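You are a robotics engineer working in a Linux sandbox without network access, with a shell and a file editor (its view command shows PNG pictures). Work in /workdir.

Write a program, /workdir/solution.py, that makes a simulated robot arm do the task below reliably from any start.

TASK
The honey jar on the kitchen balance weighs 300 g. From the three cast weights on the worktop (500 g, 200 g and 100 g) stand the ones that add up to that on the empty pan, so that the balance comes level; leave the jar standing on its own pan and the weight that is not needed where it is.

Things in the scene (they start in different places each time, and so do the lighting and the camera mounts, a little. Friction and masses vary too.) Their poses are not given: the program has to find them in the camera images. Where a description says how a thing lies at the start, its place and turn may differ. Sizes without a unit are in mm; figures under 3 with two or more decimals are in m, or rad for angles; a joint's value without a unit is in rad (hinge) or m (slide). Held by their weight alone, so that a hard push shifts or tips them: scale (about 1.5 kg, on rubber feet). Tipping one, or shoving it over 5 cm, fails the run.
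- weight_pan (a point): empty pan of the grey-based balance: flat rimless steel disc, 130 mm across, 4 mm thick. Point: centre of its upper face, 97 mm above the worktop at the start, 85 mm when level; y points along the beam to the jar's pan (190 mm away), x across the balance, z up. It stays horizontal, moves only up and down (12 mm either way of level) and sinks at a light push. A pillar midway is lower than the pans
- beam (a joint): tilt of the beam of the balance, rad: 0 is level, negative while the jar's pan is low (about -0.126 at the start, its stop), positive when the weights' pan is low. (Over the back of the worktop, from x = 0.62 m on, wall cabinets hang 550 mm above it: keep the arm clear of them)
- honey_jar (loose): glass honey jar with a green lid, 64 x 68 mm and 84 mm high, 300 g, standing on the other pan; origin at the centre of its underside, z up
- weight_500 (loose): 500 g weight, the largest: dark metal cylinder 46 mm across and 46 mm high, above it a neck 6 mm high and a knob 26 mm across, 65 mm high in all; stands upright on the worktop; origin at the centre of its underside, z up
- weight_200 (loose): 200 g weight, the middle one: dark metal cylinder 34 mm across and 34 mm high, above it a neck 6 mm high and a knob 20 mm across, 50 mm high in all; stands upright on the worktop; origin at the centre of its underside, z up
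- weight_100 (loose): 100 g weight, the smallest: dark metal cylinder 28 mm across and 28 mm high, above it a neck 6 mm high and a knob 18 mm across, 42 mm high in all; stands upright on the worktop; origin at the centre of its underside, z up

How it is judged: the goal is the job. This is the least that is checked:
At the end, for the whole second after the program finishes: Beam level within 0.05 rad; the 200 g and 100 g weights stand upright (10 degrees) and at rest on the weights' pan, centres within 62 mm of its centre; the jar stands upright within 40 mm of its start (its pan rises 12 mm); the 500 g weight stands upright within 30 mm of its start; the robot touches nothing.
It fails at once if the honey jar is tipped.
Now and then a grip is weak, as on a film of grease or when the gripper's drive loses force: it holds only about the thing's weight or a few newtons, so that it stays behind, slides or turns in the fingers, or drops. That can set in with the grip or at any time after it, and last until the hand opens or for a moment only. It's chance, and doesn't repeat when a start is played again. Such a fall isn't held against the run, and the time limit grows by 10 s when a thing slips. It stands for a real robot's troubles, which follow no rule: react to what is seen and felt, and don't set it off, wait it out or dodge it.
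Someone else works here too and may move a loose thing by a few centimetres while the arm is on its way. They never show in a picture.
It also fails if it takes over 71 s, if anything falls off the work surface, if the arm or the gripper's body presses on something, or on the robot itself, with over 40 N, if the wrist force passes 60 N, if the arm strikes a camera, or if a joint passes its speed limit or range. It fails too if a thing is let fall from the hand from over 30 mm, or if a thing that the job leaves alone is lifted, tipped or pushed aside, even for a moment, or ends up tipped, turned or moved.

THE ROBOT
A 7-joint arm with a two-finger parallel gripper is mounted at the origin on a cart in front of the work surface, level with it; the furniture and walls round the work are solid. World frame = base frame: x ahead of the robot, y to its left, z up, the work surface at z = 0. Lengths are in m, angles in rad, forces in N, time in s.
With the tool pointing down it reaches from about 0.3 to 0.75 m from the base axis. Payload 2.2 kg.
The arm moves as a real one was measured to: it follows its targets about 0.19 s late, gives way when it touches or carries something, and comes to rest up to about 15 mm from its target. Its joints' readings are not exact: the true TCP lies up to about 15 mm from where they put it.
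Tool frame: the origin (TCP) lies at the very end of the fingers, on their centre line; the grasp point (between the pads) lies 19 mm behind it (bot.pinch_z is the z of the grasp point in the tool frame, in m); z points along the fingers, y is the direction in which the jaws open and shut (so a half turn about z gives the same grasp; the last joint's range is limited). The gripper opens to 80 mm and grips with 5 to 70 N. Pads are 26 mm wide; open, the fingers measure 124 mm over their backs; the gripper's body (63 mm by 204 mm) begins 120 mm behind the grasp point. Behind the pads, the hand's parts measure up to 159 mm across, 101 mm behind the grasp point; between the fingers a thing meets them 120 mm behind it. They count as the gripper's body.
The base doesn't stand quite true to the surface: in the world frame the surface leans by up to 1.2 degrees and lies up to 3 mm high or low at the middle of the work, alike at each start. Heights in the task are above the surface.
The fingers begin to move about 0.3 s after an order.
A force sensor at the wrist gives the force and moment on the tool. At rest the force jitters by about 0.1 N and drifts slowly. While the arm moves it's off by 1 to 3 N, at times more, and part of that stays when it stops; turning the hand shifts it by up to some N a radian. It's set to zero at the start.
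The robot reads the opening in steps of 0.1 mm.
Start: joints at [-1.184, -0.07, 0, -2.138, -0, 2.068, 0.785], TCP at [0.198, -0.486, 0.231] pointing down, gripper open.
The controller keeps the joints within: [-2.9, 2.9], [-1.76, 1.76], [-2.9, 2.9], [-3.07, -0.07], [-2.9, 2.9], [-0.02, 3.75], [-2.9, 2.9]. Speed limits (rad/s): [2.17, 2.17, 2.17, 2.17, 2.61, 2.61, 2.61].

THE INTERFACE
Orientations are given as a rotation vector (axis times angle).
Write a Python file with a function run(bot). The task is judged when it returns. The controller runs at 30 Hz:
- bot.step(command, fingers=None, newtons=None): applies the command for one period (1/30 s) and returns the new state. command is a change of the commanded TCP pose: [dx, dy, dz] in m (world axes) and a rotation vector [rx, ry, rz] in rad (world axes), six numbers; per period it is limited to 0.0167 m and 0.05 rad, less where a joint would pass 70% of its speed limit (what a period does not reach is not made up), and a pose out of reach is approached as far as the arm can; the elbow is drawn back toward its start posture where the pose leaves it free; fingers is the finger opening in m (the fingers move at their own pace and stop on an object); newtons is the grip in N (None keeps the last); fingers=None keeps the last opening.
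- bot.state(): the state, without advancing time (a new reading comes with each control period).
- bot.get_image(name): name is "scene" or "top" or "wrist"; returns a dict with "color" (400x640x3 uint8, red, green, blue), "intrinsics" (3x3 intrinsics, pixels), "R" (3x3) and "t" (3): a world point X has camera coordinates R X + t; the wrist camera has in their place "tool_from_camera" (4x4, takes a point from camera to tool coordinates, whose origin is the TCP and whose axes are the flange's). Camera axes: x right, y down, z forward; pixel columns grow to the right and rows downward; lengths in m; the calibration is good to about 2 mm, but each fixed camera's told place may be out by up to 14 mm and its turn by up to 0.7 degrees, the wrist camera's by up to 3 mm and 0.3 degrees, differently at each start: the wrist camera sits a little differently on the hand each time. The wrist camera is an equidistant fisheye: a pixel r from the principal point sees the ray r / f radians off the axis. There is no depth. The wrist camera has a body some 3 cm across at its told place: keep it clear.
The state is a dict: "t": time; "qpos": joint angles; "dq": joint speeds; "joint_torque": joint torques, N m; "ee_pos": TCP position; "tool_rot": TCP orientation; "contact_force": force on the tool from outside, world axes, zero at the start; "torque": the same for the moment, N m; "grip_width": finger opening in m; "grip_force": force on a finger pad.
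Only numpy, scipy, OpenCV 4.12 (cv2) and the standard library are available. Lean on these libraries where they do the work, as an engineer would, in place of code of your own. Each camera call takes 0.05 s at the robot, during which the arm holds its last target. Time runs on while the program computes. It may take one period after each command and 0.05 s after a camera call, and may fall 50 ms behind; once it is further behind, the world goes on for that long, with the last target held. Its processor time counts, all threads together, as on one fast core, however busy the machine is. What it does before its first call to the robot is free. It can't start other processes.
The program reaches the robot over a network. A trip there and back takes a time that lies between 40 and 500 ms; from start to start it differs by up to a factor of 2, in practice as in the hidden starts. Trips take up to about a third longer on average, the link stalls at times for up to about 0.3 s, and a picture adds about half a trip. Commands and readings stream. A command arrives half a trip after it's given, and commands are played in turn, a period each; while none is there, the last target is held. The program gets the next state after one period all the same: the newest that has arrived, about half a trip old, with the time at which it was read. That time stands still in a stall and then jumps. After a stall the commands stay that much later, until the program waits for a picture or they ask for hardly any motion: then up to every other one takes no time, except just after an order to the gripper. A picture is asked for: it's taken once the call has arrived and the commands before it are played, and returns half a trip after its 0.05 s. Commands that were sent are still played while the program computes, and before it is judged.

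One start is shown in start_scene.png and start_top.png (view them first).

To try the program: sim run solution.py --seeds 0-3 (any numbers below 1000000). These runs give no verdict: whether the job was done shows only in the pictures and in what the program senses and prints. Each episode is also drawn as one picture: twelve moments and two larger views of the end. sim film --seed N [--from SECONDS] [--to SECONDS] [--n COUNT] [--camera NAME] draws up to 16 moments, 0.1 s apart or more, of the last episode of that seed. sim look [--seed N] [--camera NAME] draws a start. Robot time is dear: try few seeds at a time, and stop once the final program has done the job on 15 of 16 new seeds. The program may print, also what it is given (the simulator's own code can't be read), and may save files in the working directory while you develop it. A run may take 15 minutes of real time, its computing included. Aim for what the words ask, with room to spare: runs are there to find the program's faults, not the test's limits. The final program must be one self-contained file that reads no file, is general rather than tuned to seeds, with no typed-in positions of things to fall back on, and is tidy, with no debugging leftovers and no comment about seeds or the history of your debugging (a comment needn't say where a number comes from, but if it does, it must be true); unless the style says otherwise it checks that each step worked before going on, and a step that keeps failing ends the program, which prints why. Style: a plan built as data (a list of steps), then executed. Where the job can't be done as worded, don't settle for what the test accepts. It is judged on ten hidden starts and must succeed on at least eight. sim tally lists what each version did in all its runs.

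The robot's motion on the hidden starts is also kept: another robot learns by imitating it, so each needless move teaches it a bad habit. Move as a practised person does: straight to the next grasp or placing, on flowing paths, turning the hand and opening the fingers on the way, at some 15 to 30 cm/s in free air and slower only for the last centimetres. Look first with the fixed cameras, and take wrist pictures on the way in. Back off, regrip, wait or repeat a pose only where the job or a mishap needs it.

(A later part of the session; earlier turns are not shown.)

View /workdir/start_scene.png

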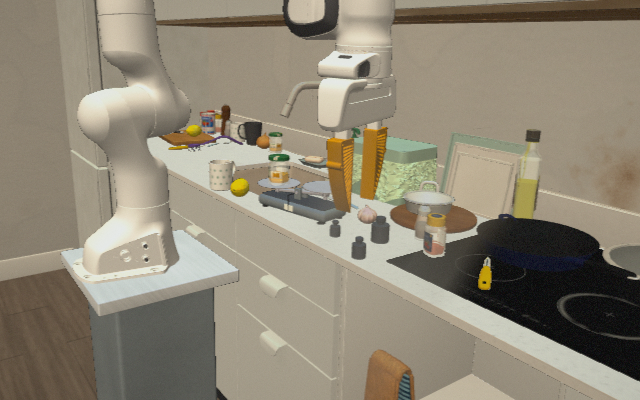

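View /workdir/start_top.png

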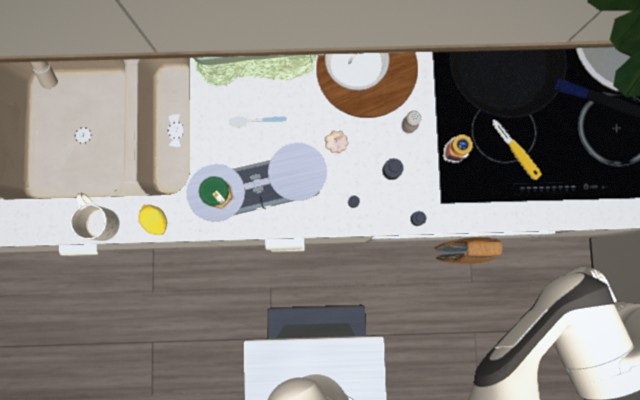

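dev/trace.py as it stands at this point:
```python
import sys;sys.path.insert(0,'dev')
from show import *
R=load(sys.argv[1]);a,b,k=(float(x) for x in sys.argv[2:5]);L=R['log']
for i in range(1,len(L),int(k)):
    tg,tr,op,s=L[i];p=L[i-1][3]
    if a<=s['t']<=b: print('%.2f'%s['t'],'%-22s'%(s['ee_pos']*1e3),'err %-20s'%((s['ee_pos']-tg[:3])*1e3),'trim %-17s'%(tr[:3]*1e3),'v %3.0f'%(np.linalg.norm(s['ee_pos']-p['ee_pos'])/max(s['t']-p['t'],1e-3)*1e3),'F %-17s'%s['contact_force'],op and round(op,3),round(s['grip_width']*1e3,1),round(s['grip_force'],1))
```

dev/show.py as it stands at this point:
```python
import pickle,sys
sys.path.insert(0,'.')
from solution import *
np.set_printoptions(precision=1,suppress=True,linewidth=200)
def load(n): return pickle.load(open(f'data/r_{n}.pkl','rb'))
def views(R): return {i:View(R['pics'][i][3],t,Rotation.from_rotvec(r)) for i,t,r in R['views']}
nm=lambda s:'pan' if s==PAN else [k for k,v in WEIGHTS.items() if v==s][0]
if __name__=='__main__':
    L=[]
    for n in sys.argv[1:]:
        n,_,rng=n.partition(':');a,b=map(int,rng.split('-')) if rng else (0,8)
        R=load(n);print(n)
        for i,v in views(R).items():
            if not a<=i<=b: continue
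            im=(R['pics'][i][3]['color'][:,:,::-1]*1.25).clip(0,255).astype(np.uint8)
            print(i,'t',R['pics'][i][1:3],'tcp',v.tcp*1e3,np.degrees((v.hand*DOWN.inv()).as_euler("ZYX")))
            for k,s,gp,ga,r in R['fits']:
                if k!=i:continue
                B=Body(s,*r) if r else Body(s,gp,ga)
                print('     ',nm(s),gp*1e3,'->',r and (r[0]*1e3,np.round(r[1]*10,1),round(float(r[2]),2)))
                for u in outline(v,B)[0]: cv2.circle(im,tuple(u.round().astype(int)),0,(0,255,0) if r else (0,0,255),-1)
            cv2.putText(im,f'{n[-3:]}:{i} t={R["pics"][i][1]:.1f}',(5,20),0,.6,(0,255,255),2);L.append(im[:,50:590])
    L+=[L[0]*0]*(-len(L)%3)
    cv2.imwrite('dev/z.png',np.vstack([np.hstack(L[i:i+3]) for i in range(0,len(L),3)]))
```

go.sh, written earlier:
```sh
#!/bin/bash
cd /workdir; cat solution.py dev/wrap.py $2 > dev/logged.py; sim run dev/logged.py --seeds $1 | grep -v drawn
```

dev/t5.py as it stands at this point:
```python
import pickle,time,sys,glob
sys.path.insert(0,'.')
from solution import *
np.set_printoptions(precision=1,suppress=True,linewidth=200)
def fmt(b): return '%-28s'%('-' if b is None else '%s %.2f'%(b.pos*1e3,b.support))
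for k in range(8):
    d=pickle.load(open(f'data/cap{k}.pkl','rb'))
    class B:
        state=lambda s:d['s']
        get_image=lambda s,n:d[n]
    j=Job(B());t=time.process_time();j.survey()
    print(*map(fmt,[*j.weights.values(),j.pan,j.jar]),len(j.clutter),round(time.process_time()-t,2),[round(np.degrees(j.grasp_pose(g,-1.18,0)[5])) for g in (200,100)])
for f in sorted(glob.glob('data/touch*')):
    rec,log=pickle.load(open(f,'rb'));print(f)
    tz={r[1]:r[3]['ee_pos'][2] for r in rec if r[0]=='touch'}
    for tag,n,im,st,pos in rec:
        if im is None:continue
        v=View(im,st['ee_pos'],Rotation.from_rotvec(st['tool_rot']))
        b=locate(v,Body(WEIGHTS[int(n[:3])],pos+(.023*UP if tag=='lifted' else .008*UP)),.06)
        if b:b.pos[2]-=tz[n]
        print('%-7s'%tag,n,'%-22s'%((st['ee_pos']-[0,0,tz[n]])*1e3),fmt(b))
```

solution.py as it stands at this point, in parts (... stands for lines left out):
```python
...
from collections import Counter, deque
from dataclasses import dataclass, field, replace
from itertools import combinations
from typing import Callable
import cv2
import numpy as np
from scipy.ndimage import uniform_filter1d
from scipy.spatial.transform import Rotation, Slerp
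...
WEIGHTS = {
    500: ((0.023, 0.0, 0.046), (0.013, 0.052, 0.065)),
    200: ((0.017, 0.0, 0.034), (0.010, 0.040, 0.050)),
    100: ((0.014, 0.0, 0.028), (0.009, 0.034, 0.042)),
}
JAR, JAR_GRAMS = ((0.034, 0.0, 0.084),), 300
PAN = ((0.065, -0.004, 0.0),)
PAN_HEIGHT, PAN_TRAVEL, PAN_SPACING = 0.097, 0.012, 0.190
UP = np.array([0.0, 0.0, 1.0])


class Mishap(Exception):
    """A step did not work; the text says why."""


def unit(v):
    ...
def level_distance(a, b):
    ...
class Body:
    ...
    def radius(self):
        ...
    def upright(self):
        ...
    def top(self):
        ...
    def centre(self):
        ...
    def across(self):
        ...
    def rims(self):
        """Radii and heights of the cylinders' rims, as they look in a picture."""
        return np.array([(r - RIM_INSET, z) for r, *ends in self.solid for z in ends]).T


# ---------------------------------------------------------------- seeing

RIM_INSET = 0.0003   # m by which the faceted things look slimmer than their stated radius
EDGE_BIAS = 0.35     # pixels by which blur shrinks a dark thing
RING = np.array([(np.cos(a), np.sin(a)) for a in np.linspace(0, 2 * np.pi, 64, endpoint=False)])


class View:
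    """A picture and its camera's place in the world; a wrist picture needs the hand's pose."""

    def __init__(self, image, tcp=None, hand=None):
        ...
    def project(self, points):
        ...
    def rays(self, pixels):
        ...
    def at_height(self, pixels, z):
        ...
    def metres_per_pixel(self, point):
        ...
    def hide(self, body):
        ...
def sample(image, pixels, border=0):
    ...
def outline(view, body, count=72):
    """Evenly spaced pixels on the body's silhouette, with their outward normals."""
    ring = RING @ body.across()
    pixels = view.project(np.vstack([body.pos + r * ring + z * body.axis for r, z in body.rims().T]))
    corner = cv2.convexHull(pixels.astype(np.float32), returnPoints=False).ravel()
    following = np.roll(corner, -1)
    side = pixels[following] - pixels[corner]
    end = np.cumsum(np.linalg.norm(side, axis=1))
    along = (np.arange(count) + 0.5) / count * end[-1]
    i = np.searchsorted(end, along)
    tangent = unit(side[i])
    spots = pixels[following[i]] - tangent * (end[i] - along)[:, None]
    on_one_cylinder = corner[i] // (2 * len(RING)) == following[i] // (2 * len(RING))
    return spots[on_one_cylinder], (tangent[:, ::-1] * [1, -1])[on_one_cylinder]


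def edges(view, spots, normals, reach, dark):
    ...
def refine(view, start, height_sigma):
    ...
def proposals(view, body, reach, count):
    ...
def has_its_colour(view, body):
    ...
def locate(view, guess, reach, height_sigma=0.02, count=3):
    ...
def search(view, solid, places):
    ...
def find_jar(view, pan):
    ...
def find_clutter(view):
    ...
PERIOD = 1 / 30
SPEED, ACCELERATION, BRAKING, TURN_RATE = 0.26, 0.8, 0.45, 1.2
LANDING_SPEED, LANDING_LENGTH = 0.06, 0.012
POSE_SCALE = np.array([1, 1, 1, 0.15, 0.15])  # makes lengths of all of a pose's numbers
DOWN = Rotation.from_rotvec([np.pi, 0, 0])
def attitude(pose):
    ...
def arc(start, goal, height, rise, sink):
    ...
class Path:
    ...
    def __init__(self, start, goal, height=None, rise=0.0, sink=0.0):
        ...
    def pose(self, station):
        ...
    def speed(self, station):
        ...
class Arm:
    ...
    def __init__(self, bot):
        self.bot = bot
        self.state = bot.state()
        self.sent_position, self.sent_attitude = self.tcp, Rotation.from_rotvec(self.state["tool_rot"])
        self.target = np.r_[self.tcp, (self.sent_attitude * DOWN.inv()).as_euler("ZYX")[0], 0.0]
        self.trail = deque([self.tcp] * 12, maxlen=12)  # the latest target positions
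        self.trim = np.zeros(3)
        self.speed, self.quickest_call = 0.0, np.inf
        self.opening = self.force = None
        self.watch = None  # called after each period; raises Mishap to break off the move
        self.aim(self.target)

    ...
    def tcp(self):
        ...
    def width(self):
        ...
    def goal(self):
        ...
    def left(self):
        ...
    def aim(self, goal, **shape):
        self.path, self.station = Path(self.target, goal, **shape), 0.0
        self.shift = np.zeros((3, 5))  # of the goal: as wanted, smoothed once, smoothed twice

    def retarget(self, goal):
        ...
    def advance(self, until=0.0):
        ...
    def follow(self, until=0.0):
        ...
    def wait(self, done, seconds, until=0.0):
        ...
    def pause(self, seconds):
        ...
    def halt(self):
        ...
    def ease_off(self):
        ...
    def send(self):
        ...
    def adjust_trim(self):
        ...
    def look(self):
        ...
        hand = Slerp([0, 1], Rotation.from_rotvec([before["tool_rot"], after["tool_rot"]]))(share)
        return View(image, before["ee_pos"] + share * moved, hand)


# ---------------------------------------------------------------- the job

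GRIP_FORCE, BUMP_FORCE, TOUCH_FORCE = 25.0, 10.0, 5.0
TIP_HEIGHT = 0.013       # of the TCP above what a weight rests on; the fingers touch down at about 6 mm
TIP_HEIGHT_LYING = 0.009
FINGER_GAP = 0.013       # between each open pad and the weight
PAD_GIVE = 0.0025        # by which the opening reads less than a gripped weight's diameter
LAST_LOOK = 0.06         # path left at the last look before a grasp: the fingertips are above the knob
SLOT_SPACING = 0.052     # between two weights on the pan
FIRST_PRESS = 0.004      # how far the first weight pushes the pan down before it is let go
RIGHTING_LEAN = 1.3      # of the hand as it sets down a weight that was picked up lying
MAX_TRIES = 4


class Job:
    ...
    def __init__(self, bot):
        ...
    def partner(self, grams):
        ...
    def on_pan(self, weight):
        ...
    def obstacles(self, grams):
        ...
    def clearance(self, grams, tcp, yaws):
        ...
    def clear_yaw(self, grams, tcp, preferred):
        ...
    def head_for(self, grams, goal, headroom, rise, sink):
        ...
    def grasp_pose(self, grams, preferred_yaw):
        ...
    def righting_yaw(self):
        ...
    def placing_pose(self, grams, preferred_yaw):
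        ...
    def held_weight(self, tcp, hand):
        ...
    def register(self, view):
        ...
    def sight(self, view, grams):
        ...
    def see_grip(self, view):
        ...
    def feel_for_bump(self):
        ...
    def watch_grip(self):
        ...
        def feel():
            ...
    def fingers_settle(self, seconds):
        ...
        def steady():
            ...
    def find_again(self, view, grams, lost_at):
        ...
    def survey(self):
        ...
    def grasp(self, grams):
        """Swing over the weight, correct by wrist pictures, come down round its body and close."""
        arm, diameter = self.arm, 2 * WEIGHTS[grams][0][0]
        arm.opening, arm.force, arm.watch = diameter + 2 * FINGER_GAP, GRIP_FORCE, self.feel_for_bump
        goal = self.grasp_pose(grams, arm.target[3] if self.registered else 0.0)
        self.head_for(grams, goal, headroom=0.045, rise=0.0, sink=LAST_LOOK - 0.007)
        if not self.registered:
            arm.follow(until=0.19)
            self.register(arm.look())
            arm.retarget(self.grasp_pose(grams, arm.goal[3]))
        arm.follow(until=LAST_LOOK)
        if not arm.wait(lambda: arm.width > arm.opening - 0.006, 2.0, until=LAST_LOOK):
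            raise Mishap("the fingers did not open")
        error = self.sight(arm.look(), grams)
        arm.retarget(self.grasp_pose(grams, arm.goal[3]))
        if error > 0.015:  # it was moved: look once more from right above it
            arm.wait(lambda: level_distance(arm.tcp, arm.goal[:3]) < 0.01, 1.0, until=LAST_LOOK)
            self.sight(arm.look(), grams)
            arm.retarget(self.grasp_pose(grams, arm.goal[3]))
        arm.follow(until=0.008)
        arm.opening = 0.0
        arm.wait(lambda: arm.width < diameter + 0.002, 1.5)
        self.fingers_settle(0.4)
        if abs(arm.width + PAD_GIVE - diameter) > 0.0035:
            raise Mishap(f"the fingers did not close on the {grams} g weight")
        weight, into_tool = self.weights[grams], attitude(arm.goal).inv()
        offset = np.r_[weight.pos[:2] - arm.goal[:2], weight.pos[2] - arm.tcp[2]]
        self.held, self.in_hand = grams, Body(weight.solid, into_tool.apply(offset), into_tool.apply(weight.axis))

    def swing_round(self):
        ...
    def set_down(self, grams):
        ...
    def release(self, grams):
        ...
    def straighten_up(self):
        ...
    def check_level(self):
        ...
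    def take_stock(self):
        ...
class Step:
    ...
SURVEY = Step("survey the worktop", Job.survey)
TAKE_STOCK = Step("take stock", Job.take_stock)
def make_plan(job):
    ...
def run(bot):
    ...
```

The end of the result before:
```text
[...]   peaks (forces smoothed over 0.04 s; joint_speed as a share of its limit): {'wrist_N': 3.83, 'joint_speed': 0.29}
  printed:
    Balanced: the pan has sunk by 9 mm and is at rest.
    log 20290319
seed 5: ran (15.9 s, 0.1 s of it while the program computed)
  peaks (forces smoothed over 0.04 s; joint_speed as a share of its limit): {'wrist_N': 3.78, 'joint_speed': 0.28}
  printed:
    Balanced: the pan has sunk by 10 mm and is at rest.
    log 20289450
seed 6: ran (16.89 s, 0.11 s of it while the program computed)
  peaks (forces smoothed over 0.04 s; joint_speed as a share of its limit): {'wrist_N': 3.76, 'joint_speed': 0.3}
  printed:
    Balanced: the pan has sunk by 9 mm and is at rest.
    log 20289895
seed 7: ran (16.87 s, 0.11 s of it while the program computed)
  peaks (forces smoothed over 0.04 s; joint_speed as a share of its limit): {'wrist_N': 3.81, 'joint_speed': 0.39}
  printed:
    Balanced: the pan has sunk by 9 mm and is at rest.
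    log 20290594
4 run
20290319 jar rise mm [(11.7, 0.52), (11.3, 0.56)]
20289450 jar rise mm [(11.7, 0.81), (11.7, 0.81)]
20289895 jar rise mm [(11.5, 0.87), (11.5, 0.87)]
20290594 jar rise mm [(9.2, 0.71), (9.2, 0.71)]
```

```bash
cd /workdir; python3 dev/trace.py 20290594 1.2 13 3 | cut -c1-140; python3 dev/show.py 20290594:0-9 20289895:0-9
```

View /workdir/dev/z2.png

```text
1.27 [ 282.1 -409.6  189.5] err [-44.  -48.   16.7]  trim [ 0.1 -0.   0.1]  v 266 F [1.1 0.3 0. ]     0.06 60.0 0.0
1.37 [ 299.5 -391.6  181.9] err [-44.4 -47.2  17. ]  trim [ 0.1 -0.   0.1]  v 259 F [-0.6 -1.  -0.6]  0.06 60.0 0.0
1.47 [ 316.4 -374.   174.4] err [-45.2 -46.8  17.9]  trim [ 0. -0.  0.]     v 253 F [0.5 0.9 0.4]     0.06 60.0 0.0
1.57 [ 332.7 -356.2  167.7] err [-46.4 -45.9  20.1]  trim [ 0. -0.  0.]     v 249 F [ 0.4 -2.2  0.2]  0.06 60.0 0.0
1.83 [ 376.2 -308.8  150.2] err [-19.4 -14.4  11.8]  trim [ 0. -0.  0.]     v 250 F [ 0.4 -0.2  0.4]  0.06 60.0 0.0
1.93 [ 385.6 -297.8  144.5] err [-26.3 -19.   17.4]  trim [ 0.5 -0.7 -0.4]  v 111 F [ 1.8  2.6 -1.5]  0.06 60.0 0.0
2.03 [ 389.4 -294.3  141.3] err [-38.3 -30.9  26.7]  trim [ 1.1 -1.4 -0.6]  v  59 F [-0.1 -0.8  0.3]  0.06 60.0 0.0
2.13 [ 397.8 -288.   136.1] err [-45.3 -39.3  35.6]  trim [ 1.  -1.3 -0.5]  v 151 F [-0.6 -1.3  0.1]  0.06 60.0 0.0
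2.23 [ 411.8 -274.5  126.4] err [-43.7 -37.7  41.1]  trim [ 0.7 -0.9 -0.4]  v 245 F [-1.4 -0.4  0.6]  0.06 60.0 0.0
2.33 [ 427.4 -257.1  113. ] err [-35.4 -27.3  43.1]  trim [ 0.5 -0.7 -0.3]  v 273 F [-0.2  1.1 -0.3]  0.06 60.0 0.0
2.60 [ 455.  -223.2   73.3] err [-9.7  7.1 12. ]     trim [ 1.3 -1.4 -0.3]  v 145 F [ 0.5  0.7 -0.8]  0.06 60.0 0.0
2.70 [ 457.  -221.    65.9] err [-8.4 11.1 19.5]     trim [ 2.5 -2.6 -0.1]  v  53 F [ 0.4  0.3 -0. ]  0.06 60.0 0.0
2.80 [ 458.5 -222.9   62.9] err [-7.2  9.8 28.7]     trim [ 3.7 -3.8  0.3]  v  46 F [-0.1  0.4  0.5]  0.06 60.0 0.0
2.90 [ 460.1 -226.9   57.3] err [-5.7  6.  31.2]     trim [ 4.6 -4.8  0.6]  v  84 F [-0.7  0.   0.4]  0.06 60.0 0.0
3.00 [ 460.9 -230.1   47.3] err [-5.   2.9 25.8]     trim [ 5.6 -5.3  0.7]  v 115 F [-0.1 -0.8  0.5]  0.0 60.0 0.0
3.10 [ 461.4 -231.7   35.8] err [-4.5  1.3 19.6]     trim [ 6.4 -5.5  0.7]  v 113 F [ 0.  -0.6 -1.3]  0.0 60.0 0.0
3.20 [ 462.3 -232.3   26.5] err [-3.5  0.6 10.9]     trim [ 7.2 -5.7  0.7]  v  84 F [ 0.1 -0.7 -0.3]  0.0 60.0 0.0
3.30 [ 463.9 -232.8   20.2] err [-2.   0.2  4.6]     trim [ 7.7 -5.7  0.7]  v  57 F [-0.1 -0.4 -0.2]  0.0 60.0 0.0
3.40 [ 465.3 -232.8   16.6] err [-0.6  0.2  1.1]     trim [ 7.9 -5.8  0.7]  v  29 F [-0.4 -0.2 -0. ]  0.0 57.3 0.0
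3.50 [ 466.6 -233.3   15.8] err [ 0.7 -0.3  0.3]     trim [ 7.9 -5.7  0.7]  v  15 F [-0.1  0.  -0.1]  0.0 48.4 0.0
3.60 [ 467.8 -233.8   16.3] err [ 1.9 -0.8  0.8]     trim [ 7.6 -5.6  0.6]  v  15 F [-0.1  0.4 -0.2]  0.0 38.5 0.1
3.70 [ 468.3 -234.1   16.6] err [ 2.5 -1.1  1. ]     trim [ 7.1 -5.4  0.4]  v   3 F [-0.6  0.4  0.1]  0.0 31.3 25.0
3.80 [ 468.4 -234.1   16.5] err [ 2.6 -1.1 -2.4]     trim [ 6.6 -5.2  0.2]  v   1 F [-0.7  0.7  1.4]  0.0 31.3 25.0
3.90 [ 468.5 -234.3   16.5] err [  2.6  -1.3 -14.1]  trim [ 6.1 -4.9  0.1]  v   2 F [-0.9  0.9  2. ]  0.0 31.3 25.0
4.00 [ 468.7 -234.6   16.6] err [  2.8  -1.6 -33.6]  trim [ 5.5 -4.7  0.1]  v   6 F [-0.2  0.3 -1.5]  0.0 31.3 25.0
4.10 [ 469.4 -235.6   17.7] err [  3.   -4.5 -58.1]  trim [ 4.9 -4.2  0.1]  v  31 F [-0.7  0.2 -3.2]  0.0 31.3 25.0
4.20 [ 471.1 -237.7   24.6] err [  2.2 -15.1 -73.4]  trim [ 3.9 -3.4  0.1]  v 101 F [-0.4 -0.9 -3.8]  0.0 31.3 25.0
4.30 [ 472.3 -239.    41.3] err [ -1.  -31.3 -74.1]  trim [ 2.8 -2.5  0.1]  v 202 F [-0.7 -0.5 -3.4]  0.0 31.3 25.0
4.40 [ 474.8 -237.    65.6] err [ -4.8 -50.5 -62.9]  trim [ 2.  -1.8  0. ]  v 260 F [ 0.5 -2.3 -2.2]  0.0 31.3 25.0
4.50 [ 478.2 -228.1   90.7] err [ -8.3 -65.2 -46. ]  trim [ 1.5 -1.3  0. ]  v 271 F [-0.9 -1.2 -1.9]  0.0 31.3 25.0
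4.60 [ 483.2 -210.9  111.6] err [-10.6 -72.5 -29.7]  trim [ 1.1 -1.   0. ]  v 281 F [-1.1 -0.9 -1.1]  0.0 31.3 25.0
4.70 [ 490.4 -187.   126.2] err [-10.8 -73.4 -17.3]  trim [ 0.8 -0.7  0. ]  v 295 F [ 0.  -1.2 -0.1]  0.0 31.3 25.0
4.80 [ 498.1 -159.8  134.3] err [-10.5 -71.2  -9.7]  trim [ 0.6 -0.5  0. ]  v 293 F [-0.9  0.4 -0.1]  0.0 31.3 25.0
4.90 [ 505.1 -132.4  137.3] err [-10.9 -68.7  -6.3]  trim [ 0.4 -0.4  0. ]  v 280 F [-0.9 -0.5 -1.5]  0.0 31.3 25.0
5.00 [ 511.  -105.9  137.4] err [-12.3 -67.1  -5.1]  trim [ 0.3 -0.3  0. ]  v 267 F [ 0.4  0.6 -0.7]  0.0 31.3 25.0
5.10 [515.6 -80.3 137.5]    err [-15.  -66.3  -2.8]  trim [ 0.2 -0.2  0. ]  v 259 F [ 0.1  0.8 -1.5]  0.0 31.3 25.0
5.20 [519.1 -55.  137.4]    err [-17.9 -62.5   0.4]  trim [ 0.2 -0.1  0. ]  v 255 F [-0.1 -0.5 -1.9]  0.0 31.3 25.0
5.47 [529.7   6.4 134.1]    err [-17.2 -18.6  -0.1]  trim [ 1.3 -0.4  0.7]  v 153 F [ 0.7  2.9 -2. ]  0.0 31.3 25.0
5.57 [531.5  13.4 132.3]    err [-22.7 -23.6   3.7]  trim [ 2.5 -0.9  1.5]  v  46 F [-0.7  0.6 -2.5]  0.0 31.3 25.0
5.67 [535.9  17.9 131.3]    err [-21.  -23.4  11.4]  trim [ 3.7 -1.4  2.4]  v  82 F [-0.3 -1.4 -2.3]  0.0 31.3 25.0
5.77 [543.3  26.6 129.6]    err [-14.  -14.7  16.1]  trim [ 4.5 -1.7  3.3]  v 127 F [-0.9 -0.4 -1. ]  0.0 31.3 25.0
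5.87 [548.8  36.7 124.9]    err [-8.6 -4.5 15.4]     trim [ 5.4 -1.7  4.1]  v 118 F [ 0.1  0.8 -0.8]  0.0 31.3 25.0
5.97 [550.7  42.8 117.9]    err [-6.8  1.6 10.4]     trim [ 6.6 -1.8  4.4]  v  83 F [-0.3  0.6 -2.4]  0.0 31.3 25.0
6.07 [551.1  43.6 111.6]    err [-6.3  2.4  4.1]     trim [ 7.8 -2.3  4.4]  v  56 F [-1.3  0.9  0.8]  0.06 31.3 25.0
6.17 [552.6  42.2 109.1]    err [-4.9  1.   1.5]     trim [ 8.9 -2.6  4.4]  v  27 F [-0.3  0.5 -0.2]  0.06 31.3 25.0
6.27 [554.9  40.8 109.5]    err [-2.6 -0.4  2. ]     trim [ 9.6 -2.6  4.3]  v  28 F [-0.6  0.3  0.6]  0.06 31.3 25.0
6.37 [557.   39.8 110.8]    err [-0.5 -1.4  3.2]     trim [ 9.8 -2.4  3.8]  v  24 F [-0.5  0.4  0.4]  0.06 31.3 25.0
6.47 [558.5  39.4 111.7]    err [ 1.  -1.8  2.9]     trim [ 9.7 -2.   3. ]  v  15 F [-0.1  0.1  0.5]  0.06 36.8 0.0
6.57 [559.4  39.1 111.9]    err [ 1.9 -2.1 -5.9]     trim [ 9.4 -1.6  2.1]  v   7 F [-0.1  0.1  0.3]  0.06 46.2 0.0
6.67 [559.8  39.1 111.6]    err [  2.3  -2.1 -23.2]  trim [ 8.9 -1.2  1.9]  v   5 F [-0.   0.2  0.1]  0.06 56.0 0.0
6.77 [561.8  39.4 113.1]    err [  4.3  -1.8 -40.2]  trim [ 8.2 -0.8  1.9]  v  40 F [-0.6 -0.3 -0.5]  0.06 59.6 0.0
7.03 [569.8  38.5 142.5]    err [ 12.3  -2.1 -24. ]  trim [ 7.1 -0.4  1.8]  v 133 F [-0.9  0.9  0.8]  0.054 60.0 0.0
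7.13 [570.8  38.  155.5]    err [ 13.    5.3 -20.9]  trim [5.9 0.2 1.8]     v 106 F [-0.5  0.2  1.3]  0.054 60.0 0.0
7.23 [569.9  37.5 161.9]    err [ 11.4  21.1 -22.1]  trim [4.7 0.9 2.1]     v  53 F [-0.7  0.5  0.7]  0.054 60.0 0.0
7.33 [568.3  34.2 166.7]    err [  8.9  42.3 -22.8]  trim [3.5 1.8 2.4]     v  72 F [ 0.3  1.5 -0.7]  0.054 60.0 0.0
7.43 [567.5  24.5 172.8]    err [  7.1  58.4 -19.7]  trim [2.4 2.1 2.8]     v 139 F [-0.4  0.9 -0.3]  0.054 57.3 0.0
7.53 [567.5   6.8 179.7]    err [  6.   66.7 -14.4]  trim [1.7 1.5 2. ]     v 215 F [-0.6  1.5  0.5]  0.054 54.4 0.0
7.63 [567.4 -17.6 185.7]    err [ 5.  68.2 -9. ]     trim [1.3 1.1 1.5]     v 267 F [ 0.7  1.7 -0.1]  0.054 54.0 0.0
7.73 [567.2 -45.6 189.5]    err [ 3.7 66.2 -5. ]     trim [0.9 0.8 1.1]     v 287 F [ 1.6  0.3 -0.3]  0.054 54.0 0.0
7.83 [565.6 -74.2 191.6]    err [ 1.1 63.4 -0. ]     trim [0.7 0.6 0.8]     v 285 F [ 0.6  0.1 -1. ]  0.054 54.0 0.0
7.93 [ 563.4 -101.5  193.2] err [-2.  61.2  8. ]     trim [0.5 0.4 0.6]     v 269 F [-0.2  0.  -0.4]  0.054 54.0 0.0
8.03 [ 562.1 -127.3  193.1] err [-4.3 58.8 19.1]     trim [0.4 0.3 0.4]     v 254 F [-0.6 -0.7  0.8]  0.054 54.0 0.0
8.13 [ 560.6 -151.7  190. ] err [-6.6 54.4 32.4]     trim [0.3 0.2 0.3]     v 246 F [-0.8  1.2  1.5]  0.054 54.0 0.0
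8.23 [ 558.2 -174.6  182.6] err [-9.5 46.7 46.1]     trim [0.2 0.2 0.2]     v 240 F [1.1 0.  0.6]     0.054 54.0 0.0
8.33 [ 556.8 -195.4  170.5] err [-11.3  35.9  57.9]  trim [0.1 0.1 0.2]     v 243 F [ 0.1  0.4 -0.3]  0.054 54.0 0.0
8.43 [ 557.3 -213.1  152.8] err [-11.1  23.5  65.6]  trim [0.1 0.1 0.1]     v 255 F [-0.9 -0.1  0.6]  0.054 54.0 0.0
8.53 [ 558.  -226.1  130. ] err [-10.4  12.5  67. ]  trim [0.1 0.1 0.1]     v 266 F [-1.1 -0.1  0.5]  0.054 54.0 0.0
8.80 [ 560.  -238.4   65.3] err [-6.6  4.2 15.9]     trim [0.9 0.1 0.1]     v 187 F [-0.6 -0.8 -1.7]  0.054 54.0 0.0
8.90 [ 559.5 -238.2   54.7] err [-6.1  6.6 20. ]     trim [ 2.1 -0.3  0.3]  v  69 F [-0.3 -0.  -0.9]  0.054 54.0 0.0
9.00 [ 560.5 -239.    50.6] err [-4.8  6.6 27. ]     trim [ 3.3 -1.   0.4]  v  42 F [-0.   0.9  0.3]  0.054 54.0 0.0
9.10 [ 561.5 -240.8   44.6] err [-3.6  5.  27.7]     trim [ 4.3 -1.5  0.4]  v  78 F [ 0.2  0.1 -0.2]  0.054 54.0 0.0
9.20 [ 561.5 -242.7   34.7] err [-3.6  3.1 23.6]     trim [ 5.1 -2.   0.4]  v 110 F [ 0.3 -0.  -0.4]  0.0 54.0 0.0
9.30 [ 560.8 -244.    23.7] err [-4.3  1.9 14.7]     trim [ 6.  -2.4  0.4]  v 107 F [-0.5  0.  -0.4]  0.0 54.0 0.0
9.40 [ 560.7 -244.7   14.9] err [-4.4  1.2  5.9]     trim [ 6.9 -2.6  0.4]  v  79 F [-0.6  0.3 -0.6]  0.0 54.0 0.0
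9.50 [ 561.5 -245.1    9.5] err [-3.6  0.8  0.5]     trim [ 7.7 -2.8  0.4]  v  42 F [-0.6 -0.1 -0.3]  0.0 53.2 0.0
9.60 [ 562.8 -245.7    7.8] err [-2.3  0.2 -1.2]     trim [ 8.2 -2.9  0.6]  v  18 F [-0.5  0.9 -0. ]  0.0 45.5 0.0
9.70 [ 564.7 -246.5    8.5] err [-0.4 -0.6 -0.5]     trim [ 8.5 -2.8  0.8]  v  24 F [-0.3  0.1  0.2]  0.0 35.8 0.0
9.80 [ 566.1 -247.1    9.5] err [ 1.1 -1.2  0.5]     trim [ 8.3 -2.6  0.7]  v  17 F [-0.2 -0.1 -0.8]  0.0 25.9 10.1
9.90 [ 566.6 -247.3    9.6] err [ 1.5 -1.4 -0.6]     trim [ 8.  -2.3  0.6]  v   3 F [-0.1 -0.1 -0.8]  0.0 25.3 25.0
10.00 [ 566.7 -247.4    9.5] err [ 1.6 -1.5 -9.7]     trim [ 7.7 -2.   0.5]  v   2 F [-0.3  0.2 -0.8]  0.0 25.3 25.0
10.10 [ 566.8 -247.4    9.5] err [  1.7  -1.6 -26.7]  trim [ 7.4 -1.7  0.5]  v   4 F [-0.5  0.3 -1.1]  0.0 25.3 25.0
10.20 [ 568.3 -248.    10.7] err [  3.2  -2.2 -49.9]  trim [ 6.9 -1.3  0.5]  v  33 F [-0.9  0.1 -2.3]  0.0 25.3 25.0
10.30 [ 571.9 -249.6   16.4] err [  7.6  -7.5 -69.9]  trim [ 5.8 -0.7  0.5]  v  88 F [-0.3  0.7 -2.6]  0.0 25.3 25.0
10.40 [ 574.2 -250.6   30.8] err [ 12.3 -19.2 -76.9]  trim [ 4.3 -0.5  0.4]  v 179 F [-0.9 -1.3 -1.8]  0.0 25.3 25.0
10.50 [ 575.4 -250.8   54.2] err [ 17.3 -36.6 -70.1]  trim [ 3.1 -0.4  0.3]  v 259 F [ 0.4 -1.5 -1.3]  0.0 25.3 25.0
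10.60 [ 575.4 -247.1   81.7] err [ 22.1 -55.3 -54.6]  trim [ 2.3 -0.3  0.2]  v 283 F [-0.3 -1.6 -0.3]  0.0 25.3 25.0
10.70 [ 574.6 -236.7  106.9] err [ 26.6 -69.4 -36.6]  trim [ 1.6 -0.2  0.1]  v 269 F [-1.8 -0.5  0.3]  0.0 25.3 25.0
10.80 [ 571.9 -217.6  125.2] err [ 29.5 -75.3 -22.3]  trim [ 1.2 -0.1  0.1]  v 272 F [-1.2 -1.   0. ]  0.0 25.3 25.0
10.90 [ 567.7 -191.7  136. ] err [ 30.7 -74.7 -13.1]  trim [ 0.9 -0.1  0.1]  v 291 F [-0.5 -0.3 -0.1]  0.0 25.3 25.0
11.00 [ 561.9 -162.9  141.1] err [ 30.5 -71.4  -8.1]  trim [ 0.6 -0.1  0.1]  v 300 F [ 1.4  1.1 -0.7]  0.0 25.3 25.0
11.10 [ 554.2 -134.3  142.8] err [ 28.3 -68.1  -5.5]  trim [ 0.5 -0.1  0. ]  v 294 F [-0.3  0.9 -2.2]  0.0 25.3 25.0
11.20 [ 545.6 -107.1  143. ] err [ 25.3 -66.3  -3.5]  trim [ 0.3 -0.   0. ]  v 280 F [-1.6  0.4  0. ]  0.0 25.3 25.0
11.30 [537.  -81.3 142.6]    err [ 22.2 -65.6  -0.5]  trim [ 0.2 -0.   0. ]  v 270 F [-1.1 -0.3 -1. ]  0.0 25.3 25.0
11.40 [529.4 -56.1 141.7]    err [ 18.1 -56.8   2.2]  trim [ 0.2 -0.   0. ]  v 259 F [-1.   0.4 -1.5]  0.0 25.3 25.0
11.67 [513.7   0.4 134.6]    err [  7.  -18.3   2.9]  trim [-0.4  0.   1. ]  v 124 F [-1.1  2.3 -1.4]  0.0 25.3 25.0
11.77 [511.2   4.2 133.3]    err [  7.4 -25.7  11.8]  trim [-0.7  0.   2. ]  v  24 F [-0.4 -0.4 -1. ]  0.0 25.3 25.0
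11.87 [509.7   7.3 130.7]    err [  6.8 -26.   19.5]  trim [-0.8  0.4  3.1]  v  65 F [-0.6 -1.  -0.4]  0.0 25.3 25.0
11.97 [506.6  16.1 125. ]    err [  3.9 -17.2  20.4]  trim [-0.9  1.   4.2]  v 125 F [ 0.8  0.4 -0.6]  0.0 25.3 25.0
12.07 [502.4  25.8 117.8]    err [-0.4 -7.4 17.6]     trim [-0.8  2.   5. ]  v 121 F [-0.4  0.8 -1.5]  0.0 25.3 25.0
12.17 [499.   31.4 111.2]    err [-3.8 -1.8 12.9]     trim [-0.2  2.6  5.1]  v  81 F [-0.6  0.9 -1.4]  0.0 25.3 25.0
12.27 [497.5  33.3 106.3]    err [-5.3  0.1  8.1]     trim [0.8 2.7 5.1]     v  45 F [-0.2  0.4 -1.2]  0.054 25.3 25.0
12.37 [497.5  33.5 103.3]    err [-5.3  0.3  5.1]     trim [1.9 2.6 5. ]     v  22 F [-0.4  0.4 -1. ]  0.054 25.3 25.0
12.47 [497.8  33.7 102.1]    err [-5.   0.5  3.9]     trim [2.9 2.5 4.6]     v   8 F [-0.7  0.1 -0.8]  0.054 25.3 25.0
12.57 [498.1  33.6 102. ]    err [-4.7  0.4  3.8]     trim [3.9 2.4 3.9]     v   3 F [-0.5  0.2 -0.5]  0.054 25.3 25.0
12.67 [498.4  33.6 102. ]    err [-4.4  0.3  3.8]     trim [4.8 2.4 3.1]     v   2 F [-0.3  0.4 -0.3]  0.054 28.1 0.1
12.77 [498.9  33.5 102.2]    err [-3.8  0.3 -2.4]     trim [5.6 2.3 2.3]     v   6 F [-0.3  0.5  0.1]  0.054 37.0 0.0
12.87 [499.3  33.4 102.2]    err [ -3.4   0.2 -16.7]  trim [6.3 2.3 1.8]     v   3 F [-0.5  0.5 -0.2]  0.054 46.8 0.0
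12.97 [500.9  33.3 103.3]    err [ -1.9   0.1 -36.2]  trim [6.8 2.2 1.8]     v  31 F [-0.9  0.6 -0.3]  0.054 53.0 0.0
20290594
2 t (1.6333, 1.8) tcp [ 355.5 -331.2  158.9] [-48.2   0.8  -0.8]
      500 [ 458.4 -141.    -0. ] -> (array([ 453.5, -144.4,   -4.9]), array([-0., -0., 10.]), 1.0)
      200 [ 467.6 -224.6   -0. ] -> (array([ 463.9, -228.8,   -4.7]), array([-0., -0., 10.]), 1.0)
      100 [ 567.1 -237.3   -0. ] -> (array([ 568.5, -238.7,  -10. ]), array([-0.,  0., 10.]), 0.97)
3 t (2.3667, 2.5333) tcp [ 440.5 -241.3   96.7] [-36.3   0.4   0.2]
      200 [ 463.9 -228.8   -4.7] -> (array([ 465.9, -233. ,    2.5]), array([ 0.,  0., 10.]), 0.96)
      100 [ 568.5 -238.7  -10. ] -> (array([ 567.5, -244.4,   -0.2]), array([-0.,  0., 10.]), 0.94)
      500 [ 453.5 -144.4   -4.9] -> (array([ 455.6, -147.3,   -0.7]), array([-0., -0., 10.]), 0.67)
4 t (5.2, 5.3667) tcp [522.1 -36.6 136.8] [-33.9  -0.4  -0.1]
      200 [522.2 -36.7 122.8] -> (array([520.1, -35.1, 123.6]), array([-0.1,  0.1, 10. ]), 0.78)
      pan [522.3  40.3  92. ] -> (array([531.7,  37.8,  97.6]), array([ 0.,  0., 10.]), 0.88)
5 t (6.8333, 7.0) tcp [566.7  39.3 125.4] [-34.7   0.1   0. ]
      200 [557.5  41.2  93.6] -> (array([555.5,  40.4,  99.8]), array([ 0.,  0., 10.]), 0.91)
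6 t (8.5333, 8.7) tcp [ 558.9 -231.   111.4] [-5.   0.6 -0.8]
      100 [ 568.5 -238.7  -10. ] -> (array([ 565.1, -245.9,   -4. ]), array([-0.,  0., 10.]), 0.83)
      500 [ 453.5 -144.4   -4.9] -> None
7 t (11.4, 11.5667) tcp [524.8 -38.4 139.8] [-1.3  1.3 -0.1]
      100 [524.4 -38.4 126.1] -> (array([524.2, -38.1, 131.3]), array([ 0.2,  0. , 10. ]), 0.76)
      200 [555.5  40.4  99.8] -> (array([554.4,  39.6,  97.1]), array([ 0.,  0., 10.]), 0.97)
      pan [531.7  37.8  97.6] -> (array([531.4,  36.8,  96.5]), array([ 0.,  0., 10.]), 0.92)
8 t (13.1333, 13.3) tcp [511.   32.9 125.8] [-1.7 -0.  -0.3]
      100 [502.8  33.2  84.5] -> (array([498.2,  31.9,  83.5]), array([ 0.,  0., 10.]), 0.88)
9 t (13.8667, 14.0333) tcp [509.2  31.7 179.8] [-1.7 -0.5 -0.9]
      200 [554.4  39.6  97.1] -> (array([557.4,  39.5,  89.9]), array([ 0.,  0., 10.]), 1.0)
      100 [498.2  31.9  83.5] -> (array([499. ,  30.3,  81.7]), array([ 0.,  0., 10.]), 0.9)
      pan [531.4  36.8  96.5] -> (array([533.9,  36.5,  87.4]), array([-0.,  0., 10.]), 0.97)
20289895
2 t (1.8, 1.9667) tcp [ 337.2 -283.6  151.9] [-10.5   1.4   0. ]
      500 [435.  -69.2   0. ] -> (array([434. , -71.8,  -3.5]), array([ 0., -0., 10.]), 1.0)
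      200 [ 421.5 -159.1    0. ] -> (array([ 420.7, -162.7,   -3. ]), array([ 0., -0., 10.]), 1.0)
      100 [ 470.7 -238.4    0. ] -> (array([ 471.6, -243. ,   -1.2]), array([-0.,  0., 10.]), 0.99)
3 t (2.5333, 2.7) tcp [ 403.9 -182.9  100. ] [19.7  0.4  0. ]
      200 [ 420.7 -162.7   -3. ] -> (array([ 423.5, -166.5,    0.9]), array([ 0.,  0., 10.]), 0.97)
      100 [ 471.6 -243.    -1.2] -> (array([ 474.2, -249.6,   -3.8]), array([-0.,  0., 10.]), 0.75)
      500 [434.  -71.8  -3.5] -> (array([437.4, -75.6,   1.7]), array([ 0.,  0., 10.]), 1.0)
4 t (5.1333, 5.3) tcp [456.4 -27.1 139.4] [25.2  0.  -0.6]
      200 [456.4 -27.3 125.7] -> (array([460.4, -27.5, 123.6]), array([-0. ,  0.1, 10. ]), 0.63)
      pan [446.8  52.4  94.1] -> (array([455.5,  50.4,  99.9]), array([-0.,  0., 10.]), 0.98)
5 t (6.7667, 6.9333) tcp [491.3  52.1 128.8] [24.4 -0.2  0.6]
      200 [481.5  51.9  95.9] -> (array([485.8,  50.8,  99. ]), array([ 0.,  0., 10.]), 0.78)
6 t (8.5, 8.6667) tcp [ 465.5 -231.5  118.5] [23.   0.2  0. ]
      100 [ 471.6 -243.    -1.2] -> (array([ 472. , -244.8,   -4.6]), array([-0.,  0., 10.]), 0.94)
      500 [434.  -71.8  -3.5] -> (array([435.3, -72.1,  -1.9]), array([ 0., -0., 10.]), 1.0)
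7 t (11.4, 11.5667) tcp [449.4 -27.3 142.3] [20.3  0.8  0.2]
      100 [449.2 -27.4 128.4] -> (array([450.8, -28.3, 133.7]), array([ 0.1,  0. , 10. ]), 0.65)
      200 [485.8  50.8  99. ] -> (array([485. ,  51.4,  99.3]), array([ 0.,  0., 10.]), 1.0)
      pan [455.5  50.4  99.9] -> (array([455.7,  50.7, 100. ]), array([-0.,  0., 10.]), 0.98)
8 t (13.1667, 13.3333) tcp [441.2  51.9 129.5] [18.9  0.1  0.1]
      100 [433.1  50.2  88. ] -> (array([431.6,  47.8,  82.8]), array([ 0.,  0., 10.]), 0.88)
9 t (13.9, 14.0667) tcp [438.7  50.4 183.8] [18.8 -0.3 -0.2]
      200 [485.   51.4  99.3] -> (array([487.8,  50.8,  87.5]), array([ 0.,  0., 10.]), 1.0)
      100 [431.6  47.8  82.8] -> (array([432.4,  46.4,  81.9]), array([ 0.,  0., 10.]), 0.92)
      pan [455.7  50.7 100. ] -> (array([458.4,  50.9,  89.7]), array([-0.,  0., 10.]), 1.0)
```

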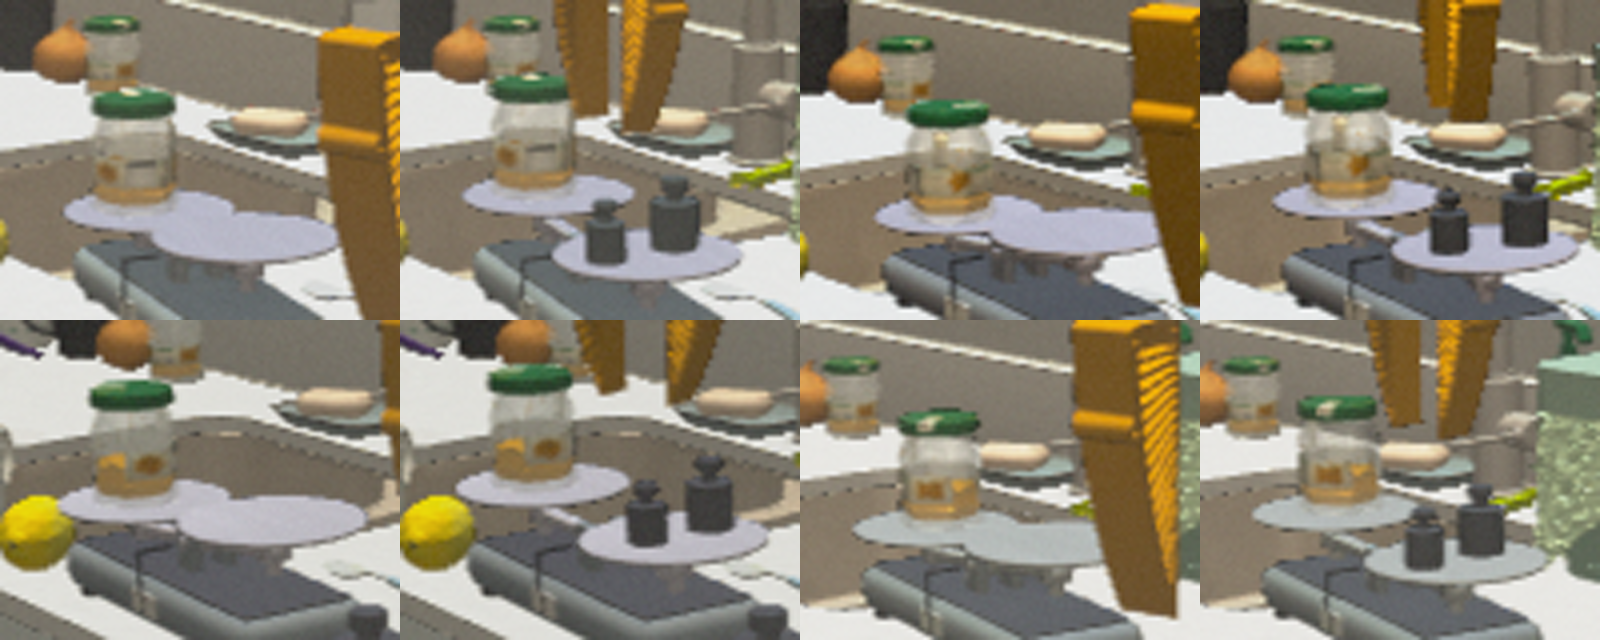

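```bash
cd /workdir; cat > dev/shape.py <<'E'
import sys,glob;sys.path.insert(0,'dev')
from show import *
import solution as S
cases=[]
for n in '20290319 20289450 20289895 20290594'.split():
    R=load(n);V=views(R);last=max(V)
    F=[f for f in R['fits'] if f[0]==last];pz=[f[4][0][2] for f in F if f[1]==PAN][0]
    for f in R['fits']:
        if f[0] in(last,last-2) and f[1]!=PAN and f[4]: cases.append((V[f[0]],f[1],f[4][0],pz,f[0]==last))
def ev(bi,ki,kb,kt,ch,bias):
    S.EDGE_BIAS=bias
    def rims(self):
        (r,a,b),(k,c,d)=self.solid
        return np.array([(r-bi,a+ch),(r-bi,b-ch),(k-ki,c+kb),(k-ki,d-kt)]).T
    Body.rims=rims;o={}
    for v,s,p,pz,l in cases:
        b=refine(v,Body(s,p),.02);o.setdefault((nm(s),l),[]).append(((b.pos[2]-pz)*1e3,b.support*100))
    print(bi,ki,kb,kt,ch,bias,{k:np.mean(a,0) for k,a in o.items()})
for a in [(3,3,0,0,0),(3,10,20,10,0),(3,15,20,20,0),(3,10,20,20,10),(3,20,20,20,10),(3,20,20,30,15),(0,20,20,30,15),(3,30,20,30,0)]: ev(*np.array(a)/1e4,.35)
Body.rims=lambda self:np.array([(r - RIM_INSET, z) for r, *ends in self.solid for z in ends]).T
T=[]
for v,s,p,pz,l in cases[:12]:
    b=Body(s,p);c=v.project(b.centre)[0].astype(int)-[35,30]
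    I=cv2.resize(v.color[c[1]:c[1]+70,c[0]:c[0]+70,::-1],None,fx=6,fy=6,interpolation=cv2.INTER_CUBIC)
    for u in outline(v,b)[0]: cv2.circle(I,tuple(((u-c+.5)*6).astype(int)),1,(0,0,255),-1)
    T.append(I)
cv2.imwrite('dev/z.png',np.vstack([np.hstack(T[i:i+3]) for i in (0,3,6)]))
E
python3 dev/shape.py
```

View /workdir/dev/z.png

```text
0.0003 0.0003 0.0 0.0 0.0 0.35 {(100, False): array([-4.2, 79.8]), (200, True): array([ 1.5, 99. ]), (100, True): array([-5.6, 90.8])}
0.0003 0.001 0.002 0.001 0.0 0.35 {(100, False): array([-1.7, 80. ]), (200, True): array([ 1.5, 99. ]), (100, True): array([-5.6, 91. ])}
0.0003 0.0015 0.002 0.002 0.0 0.35 {(100, False): array([-1.8, 74.1]), (200, True): array([ 1.5, 99. ]), (100, True): array([-5.6, 91. ])}
0.0003 0.001 0.002 0.002 0.001 0.35 {(100, False): array([ 1.3, 85.1]), (200, True): array([ 2.7, 99.7]), (100, True): array([-2. , 95.5])}
0.0003 0.002 0.002 0.002 0.001 0.35 {(100, False): array([-0. , 81.5]), (200, True): array([ 2.7, 99.7]), (100, True): array([-2. , 95.5])}
0.0003 0.002 0.002 0.003 0.0015 0.35 {(100, False): array([ 1.1, 85.8]), (200, True): array([  3.3, 100. ]), (100, True): array([-0.1, 98.3])}
0.0 0.002 0.002 0.003 0.0015 0.35 {(100, False): array([-2.6, 85.4]), (200, True): array([ -1.1, 100. ]), (100, True): array([-5. , 99.7])}
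0.0003 0.003 0.002 0.003 0.0 0.35 {(100, False): array([-1.7, 75.3]), (200, True): array([ 1.5, 99. ]), (100, True): array([-5.6, 91. ])}
```

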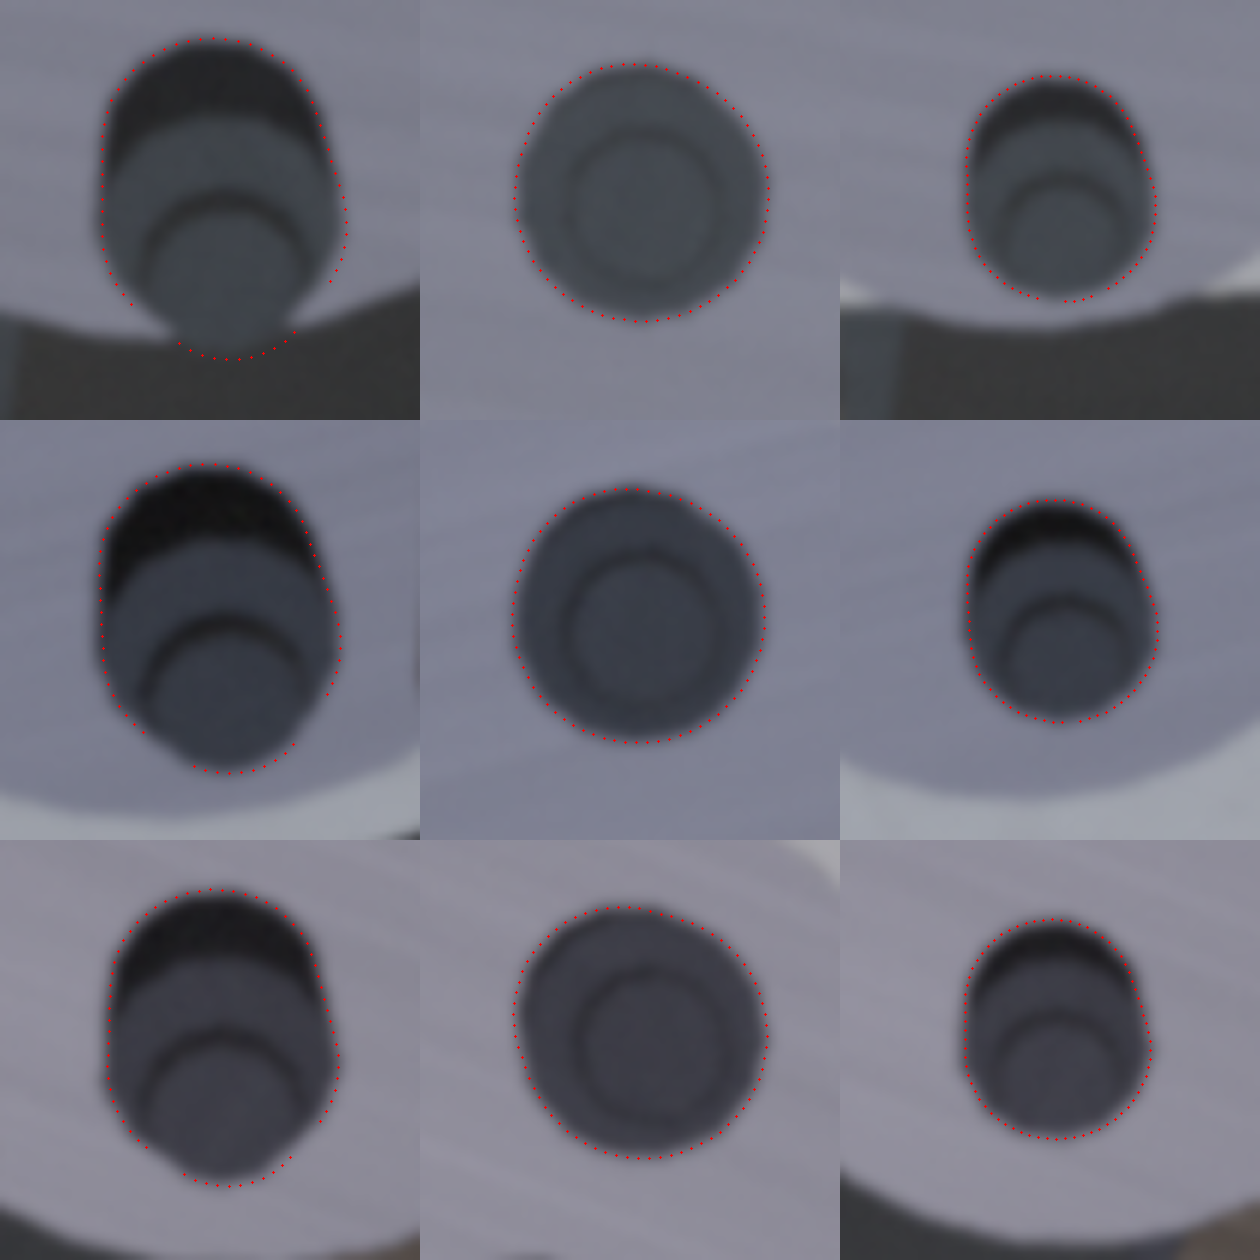

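```bash
cd /workdir; python3 - <<'E'
s=open('solution.py').read()
s=s.replace('''        """Radii and heights of the cylinders' rims, as they look in a picture."""
        return np.array([(r - RIM_INSET, z) for r, *ends in self.solid for z in ends]).T
''','''        """Radii and heights of four circles on each cylinder that span it, bevelled edges and all."""
        bevel = 0.0 if self.solid == PAN else BEVEL
        return np.array([(r - FACET_INSET - inward, z) for r, low, high in self.solid for inward, z in
                         ((bevel, low), (0, low + bevel), (0, high - bevel), (bevel, high))]).T
''')
s=s.replace("RIM_INSET = 0.0003   # m by which the faceted things look slimmer than their stated radius\n","")
s=s.replace("UP = np.array([0.0, 0.0, 1.0])\n","BEVEL = 0.002         # of the weights' edges\nFACET_INSET = 0.0002  # by which the faceted things look slimmer than their stated radius\nUP = np.array([0.0, 0.0, 1.0])\n")
s=s.replace("(2 * len(RING))","(4 * len(RING))")
s=s.replace("        self.path, self.station = Path(self.target, goal, **shape), 0.0\n","        self.path, self.station, self.trim = Path(self.target, goal, **shape), 0.0, np.zeros(3)\n").replace("        self.trim = np.zeros(3)\n","")
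open('solution.py','w').write(s)
E
cat > dev/shape.py <<'E'
import sys,glob;sys.path.insert(0,'dev')
from show import *
import solution as S
cases=[]
for n in '20290319 20289450 20289895 20290594'.split():
    R=load(n);V=views(R);last=max(V)
    F=[f for f in R['fits'] if f[0]==last];pz=[f[4][0][2] for f in F if f[1]==PAN][0]
    for f in R['fits']:
        if f[0] in(last,last-2) and f[1]!=PAN and f[4]: cases.append((V[f[0]],f[1],f[4][0],pz,f[0]==last))
for f in sorted(glob.glob('data/touch*')):
    rec,log=pickle.load(open(f,'rb'))
    tz={r[1]:r[3]['ee_pos'][2] for r in rec if r[0]=='touch'}
    for tag,n,im,st,pos in rec:
        if tag in('z','grasp'): cases.append((View(im,st['ee_pos'],Rotation.from_rotvec(st['tool_rot'])),WEIGHTS[int(n[:3])],np.r_[pos[:2],-.002],tz[n],tag))
for S.BEVEL,S.FACET_INSET in [(.0015,.0002),(.002,.0002),(.0025,.0002),(.003,.0001)]:
    o={}
    for v,s,p,pz,l in cases:
        b=refine(v,refine(v,Body(s,p),.02),.02);o.setdefault((nm(s),l),[]).append(((b.pos[2]-pz)*1e3,b.support*100))
    print(S.BEVEL,S.FACET_INSET,*[f'{k} {np.mean(a,0)}±{np.std(a,0)[0]:.1f}' for k,a in o.items()],sep='\n   ')
E
python3 dev/shape.py
```

```text
0.0015
   0.0002
   (100, False) [-1.1 91.1]±1.9
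   (200, True) [  1.8 100. ]±1.8
   (100, True) [-1.7 98.6]±1.8
   (200, 'z') [-2.7 97. ]±1.6
   (200, 'grasp') [-1.6 90.8]±1.0
   (100, 'z') [-4.2 97.8]±1.5
   (100, 'grasp') [-2.8 91.8]±0.9
0.002
   0.0002
   (100, False) [ 0.4 94.5]±1.9
   (200, True) [  2.3 100. ]±1.8
   (100, True) [-0.1 99.7]±1.9
   (200, 'z') [-1.5 97.7]±1.6
   (200, 'grasp') [-0.5 93.9]±1.0
   (100, 'z') [-2.6 99. ]±1.4
   (100, 'grasp') [-1.5 95.4]±0.8
0.0025
   0.0002
   (100, False) [ 1.8 94.3]±1.9
   (200, True) [  2.9 100. ]±1.8
   (100, True) [  1.7 100. ]±1.7
   (200, 'z') [-0.1 98.6]±1.5
   (200, 'grasp') [ 0.5 96.4]±1.0
   (100, 'z') [-1.  99.3]±1.2
   (100, 'grasp') [-0.2 97.5]±0.8
0.003
   0.0001
   (100, False) [ 2.  92.8]±1.9
   (200, True) [ 2.  99.7]±1.6
   (100, True) [  1.8 100. ]±1.6
   (200, 'z') [-0.1 98.8]±1.4
   (200, 'grasp') [ 0.5 96.9]±0.9
   (100, 'z') [-1.1 99.3]±1.1
   (100, 'grasp') [ 0.2 95.9]±0.8
```

```bash
cd /workdir; python3 - <<'E'
s=open('solution.py').read()
s=s.replace("BEVEL = 0.002  ","BEVEL = 0.0025 ")
s=s.replace("TIP_HEIGHT = 0.013       # of the TCP above what a weight rests on; the fingers touch down at about 6 mm","TIP_HEIGHT = 0.008       # of the fingertips above what a weight stands on")
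s=s.replace("TIP_HEIGHT_LYING = 0.009","TIP_HEIGHT_LYING = 0.005").replace("LAST_LOOK = 0.06 ","LAST_LOOK = 0.065").replace("LAST_LOOK - 0.007","LAST_LOOK - 0.01").replace("headroom=0.045","headroom=0.05")
open('solution.py','w').write(s)
E
cat > dev/inj.py <<'E'

# lose the grip a set number of periods after each first closing order
_st = dict(n=0, k=None, prev=None)
def _step(s, c, f, n):
    if f == 0.0 and _st['prev'] != 0.0:
        _st['n'] += 1; _st['k'] = 0
    _st['prev'] = f
    if f == 0.0 and _st['n'] in _WHEN:
        _st['k'] += 1; a = _WHEN[_st['n']]
        if a <= _st['k'] < a + 9: f = s.b.state()['grip_width'] * 0 + (0.036 if _st['n'] == 1 else 0.030)
    return s.b.step(c, f, n)
_Bot.step = _step
E
(cat dev/inj.py; echo "_WHEN={1:16,3:18}") > dev/i1.py; dev/go.sh 8 dev/i1.py;  (cat dev/inj.py; echo "_WHEN={1:42,3:42}") > dev/i1.py; dev/go.sh 9 dev/i1.py
```

```text
seed 8: ran (15.83 s, 0.14 s of it while the program computed)
  peaks (forces smoothed over 0.04 s; joint_speed as a share of its limit): {'wrist_N': 3.41, 'joint_speed': 0.63}; upsets: ['weight_200 was moved 16 mm at 1.8 s']
  printed:
    Balanced: the pan has sunk by 10 mm and is at rest.
    log 20395216
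1 run
seed 9: ran (49.03 s, 0.72 s of it while the program computed)
  peaks (forces smoothed over 0.04 s; joint_speed as a share of its limit): {'wrist_N': 4.37, 'joint_speed': 0.47}; upsets: ['weight_200 was moved 22 mm at 1.7 s']
  printed:
    set down 200 g: the 200 g weight slipped
    set down 100 g: the 100 g weight slipped
    check the beam: the beam does not come level
    check the beam: the beam does not come level
    check the beam: the beam does not come level
    check the beam: the beam does not come level
    Giving up: 'check the beam' has failed 4 times.
    log 20530379
1 run
```

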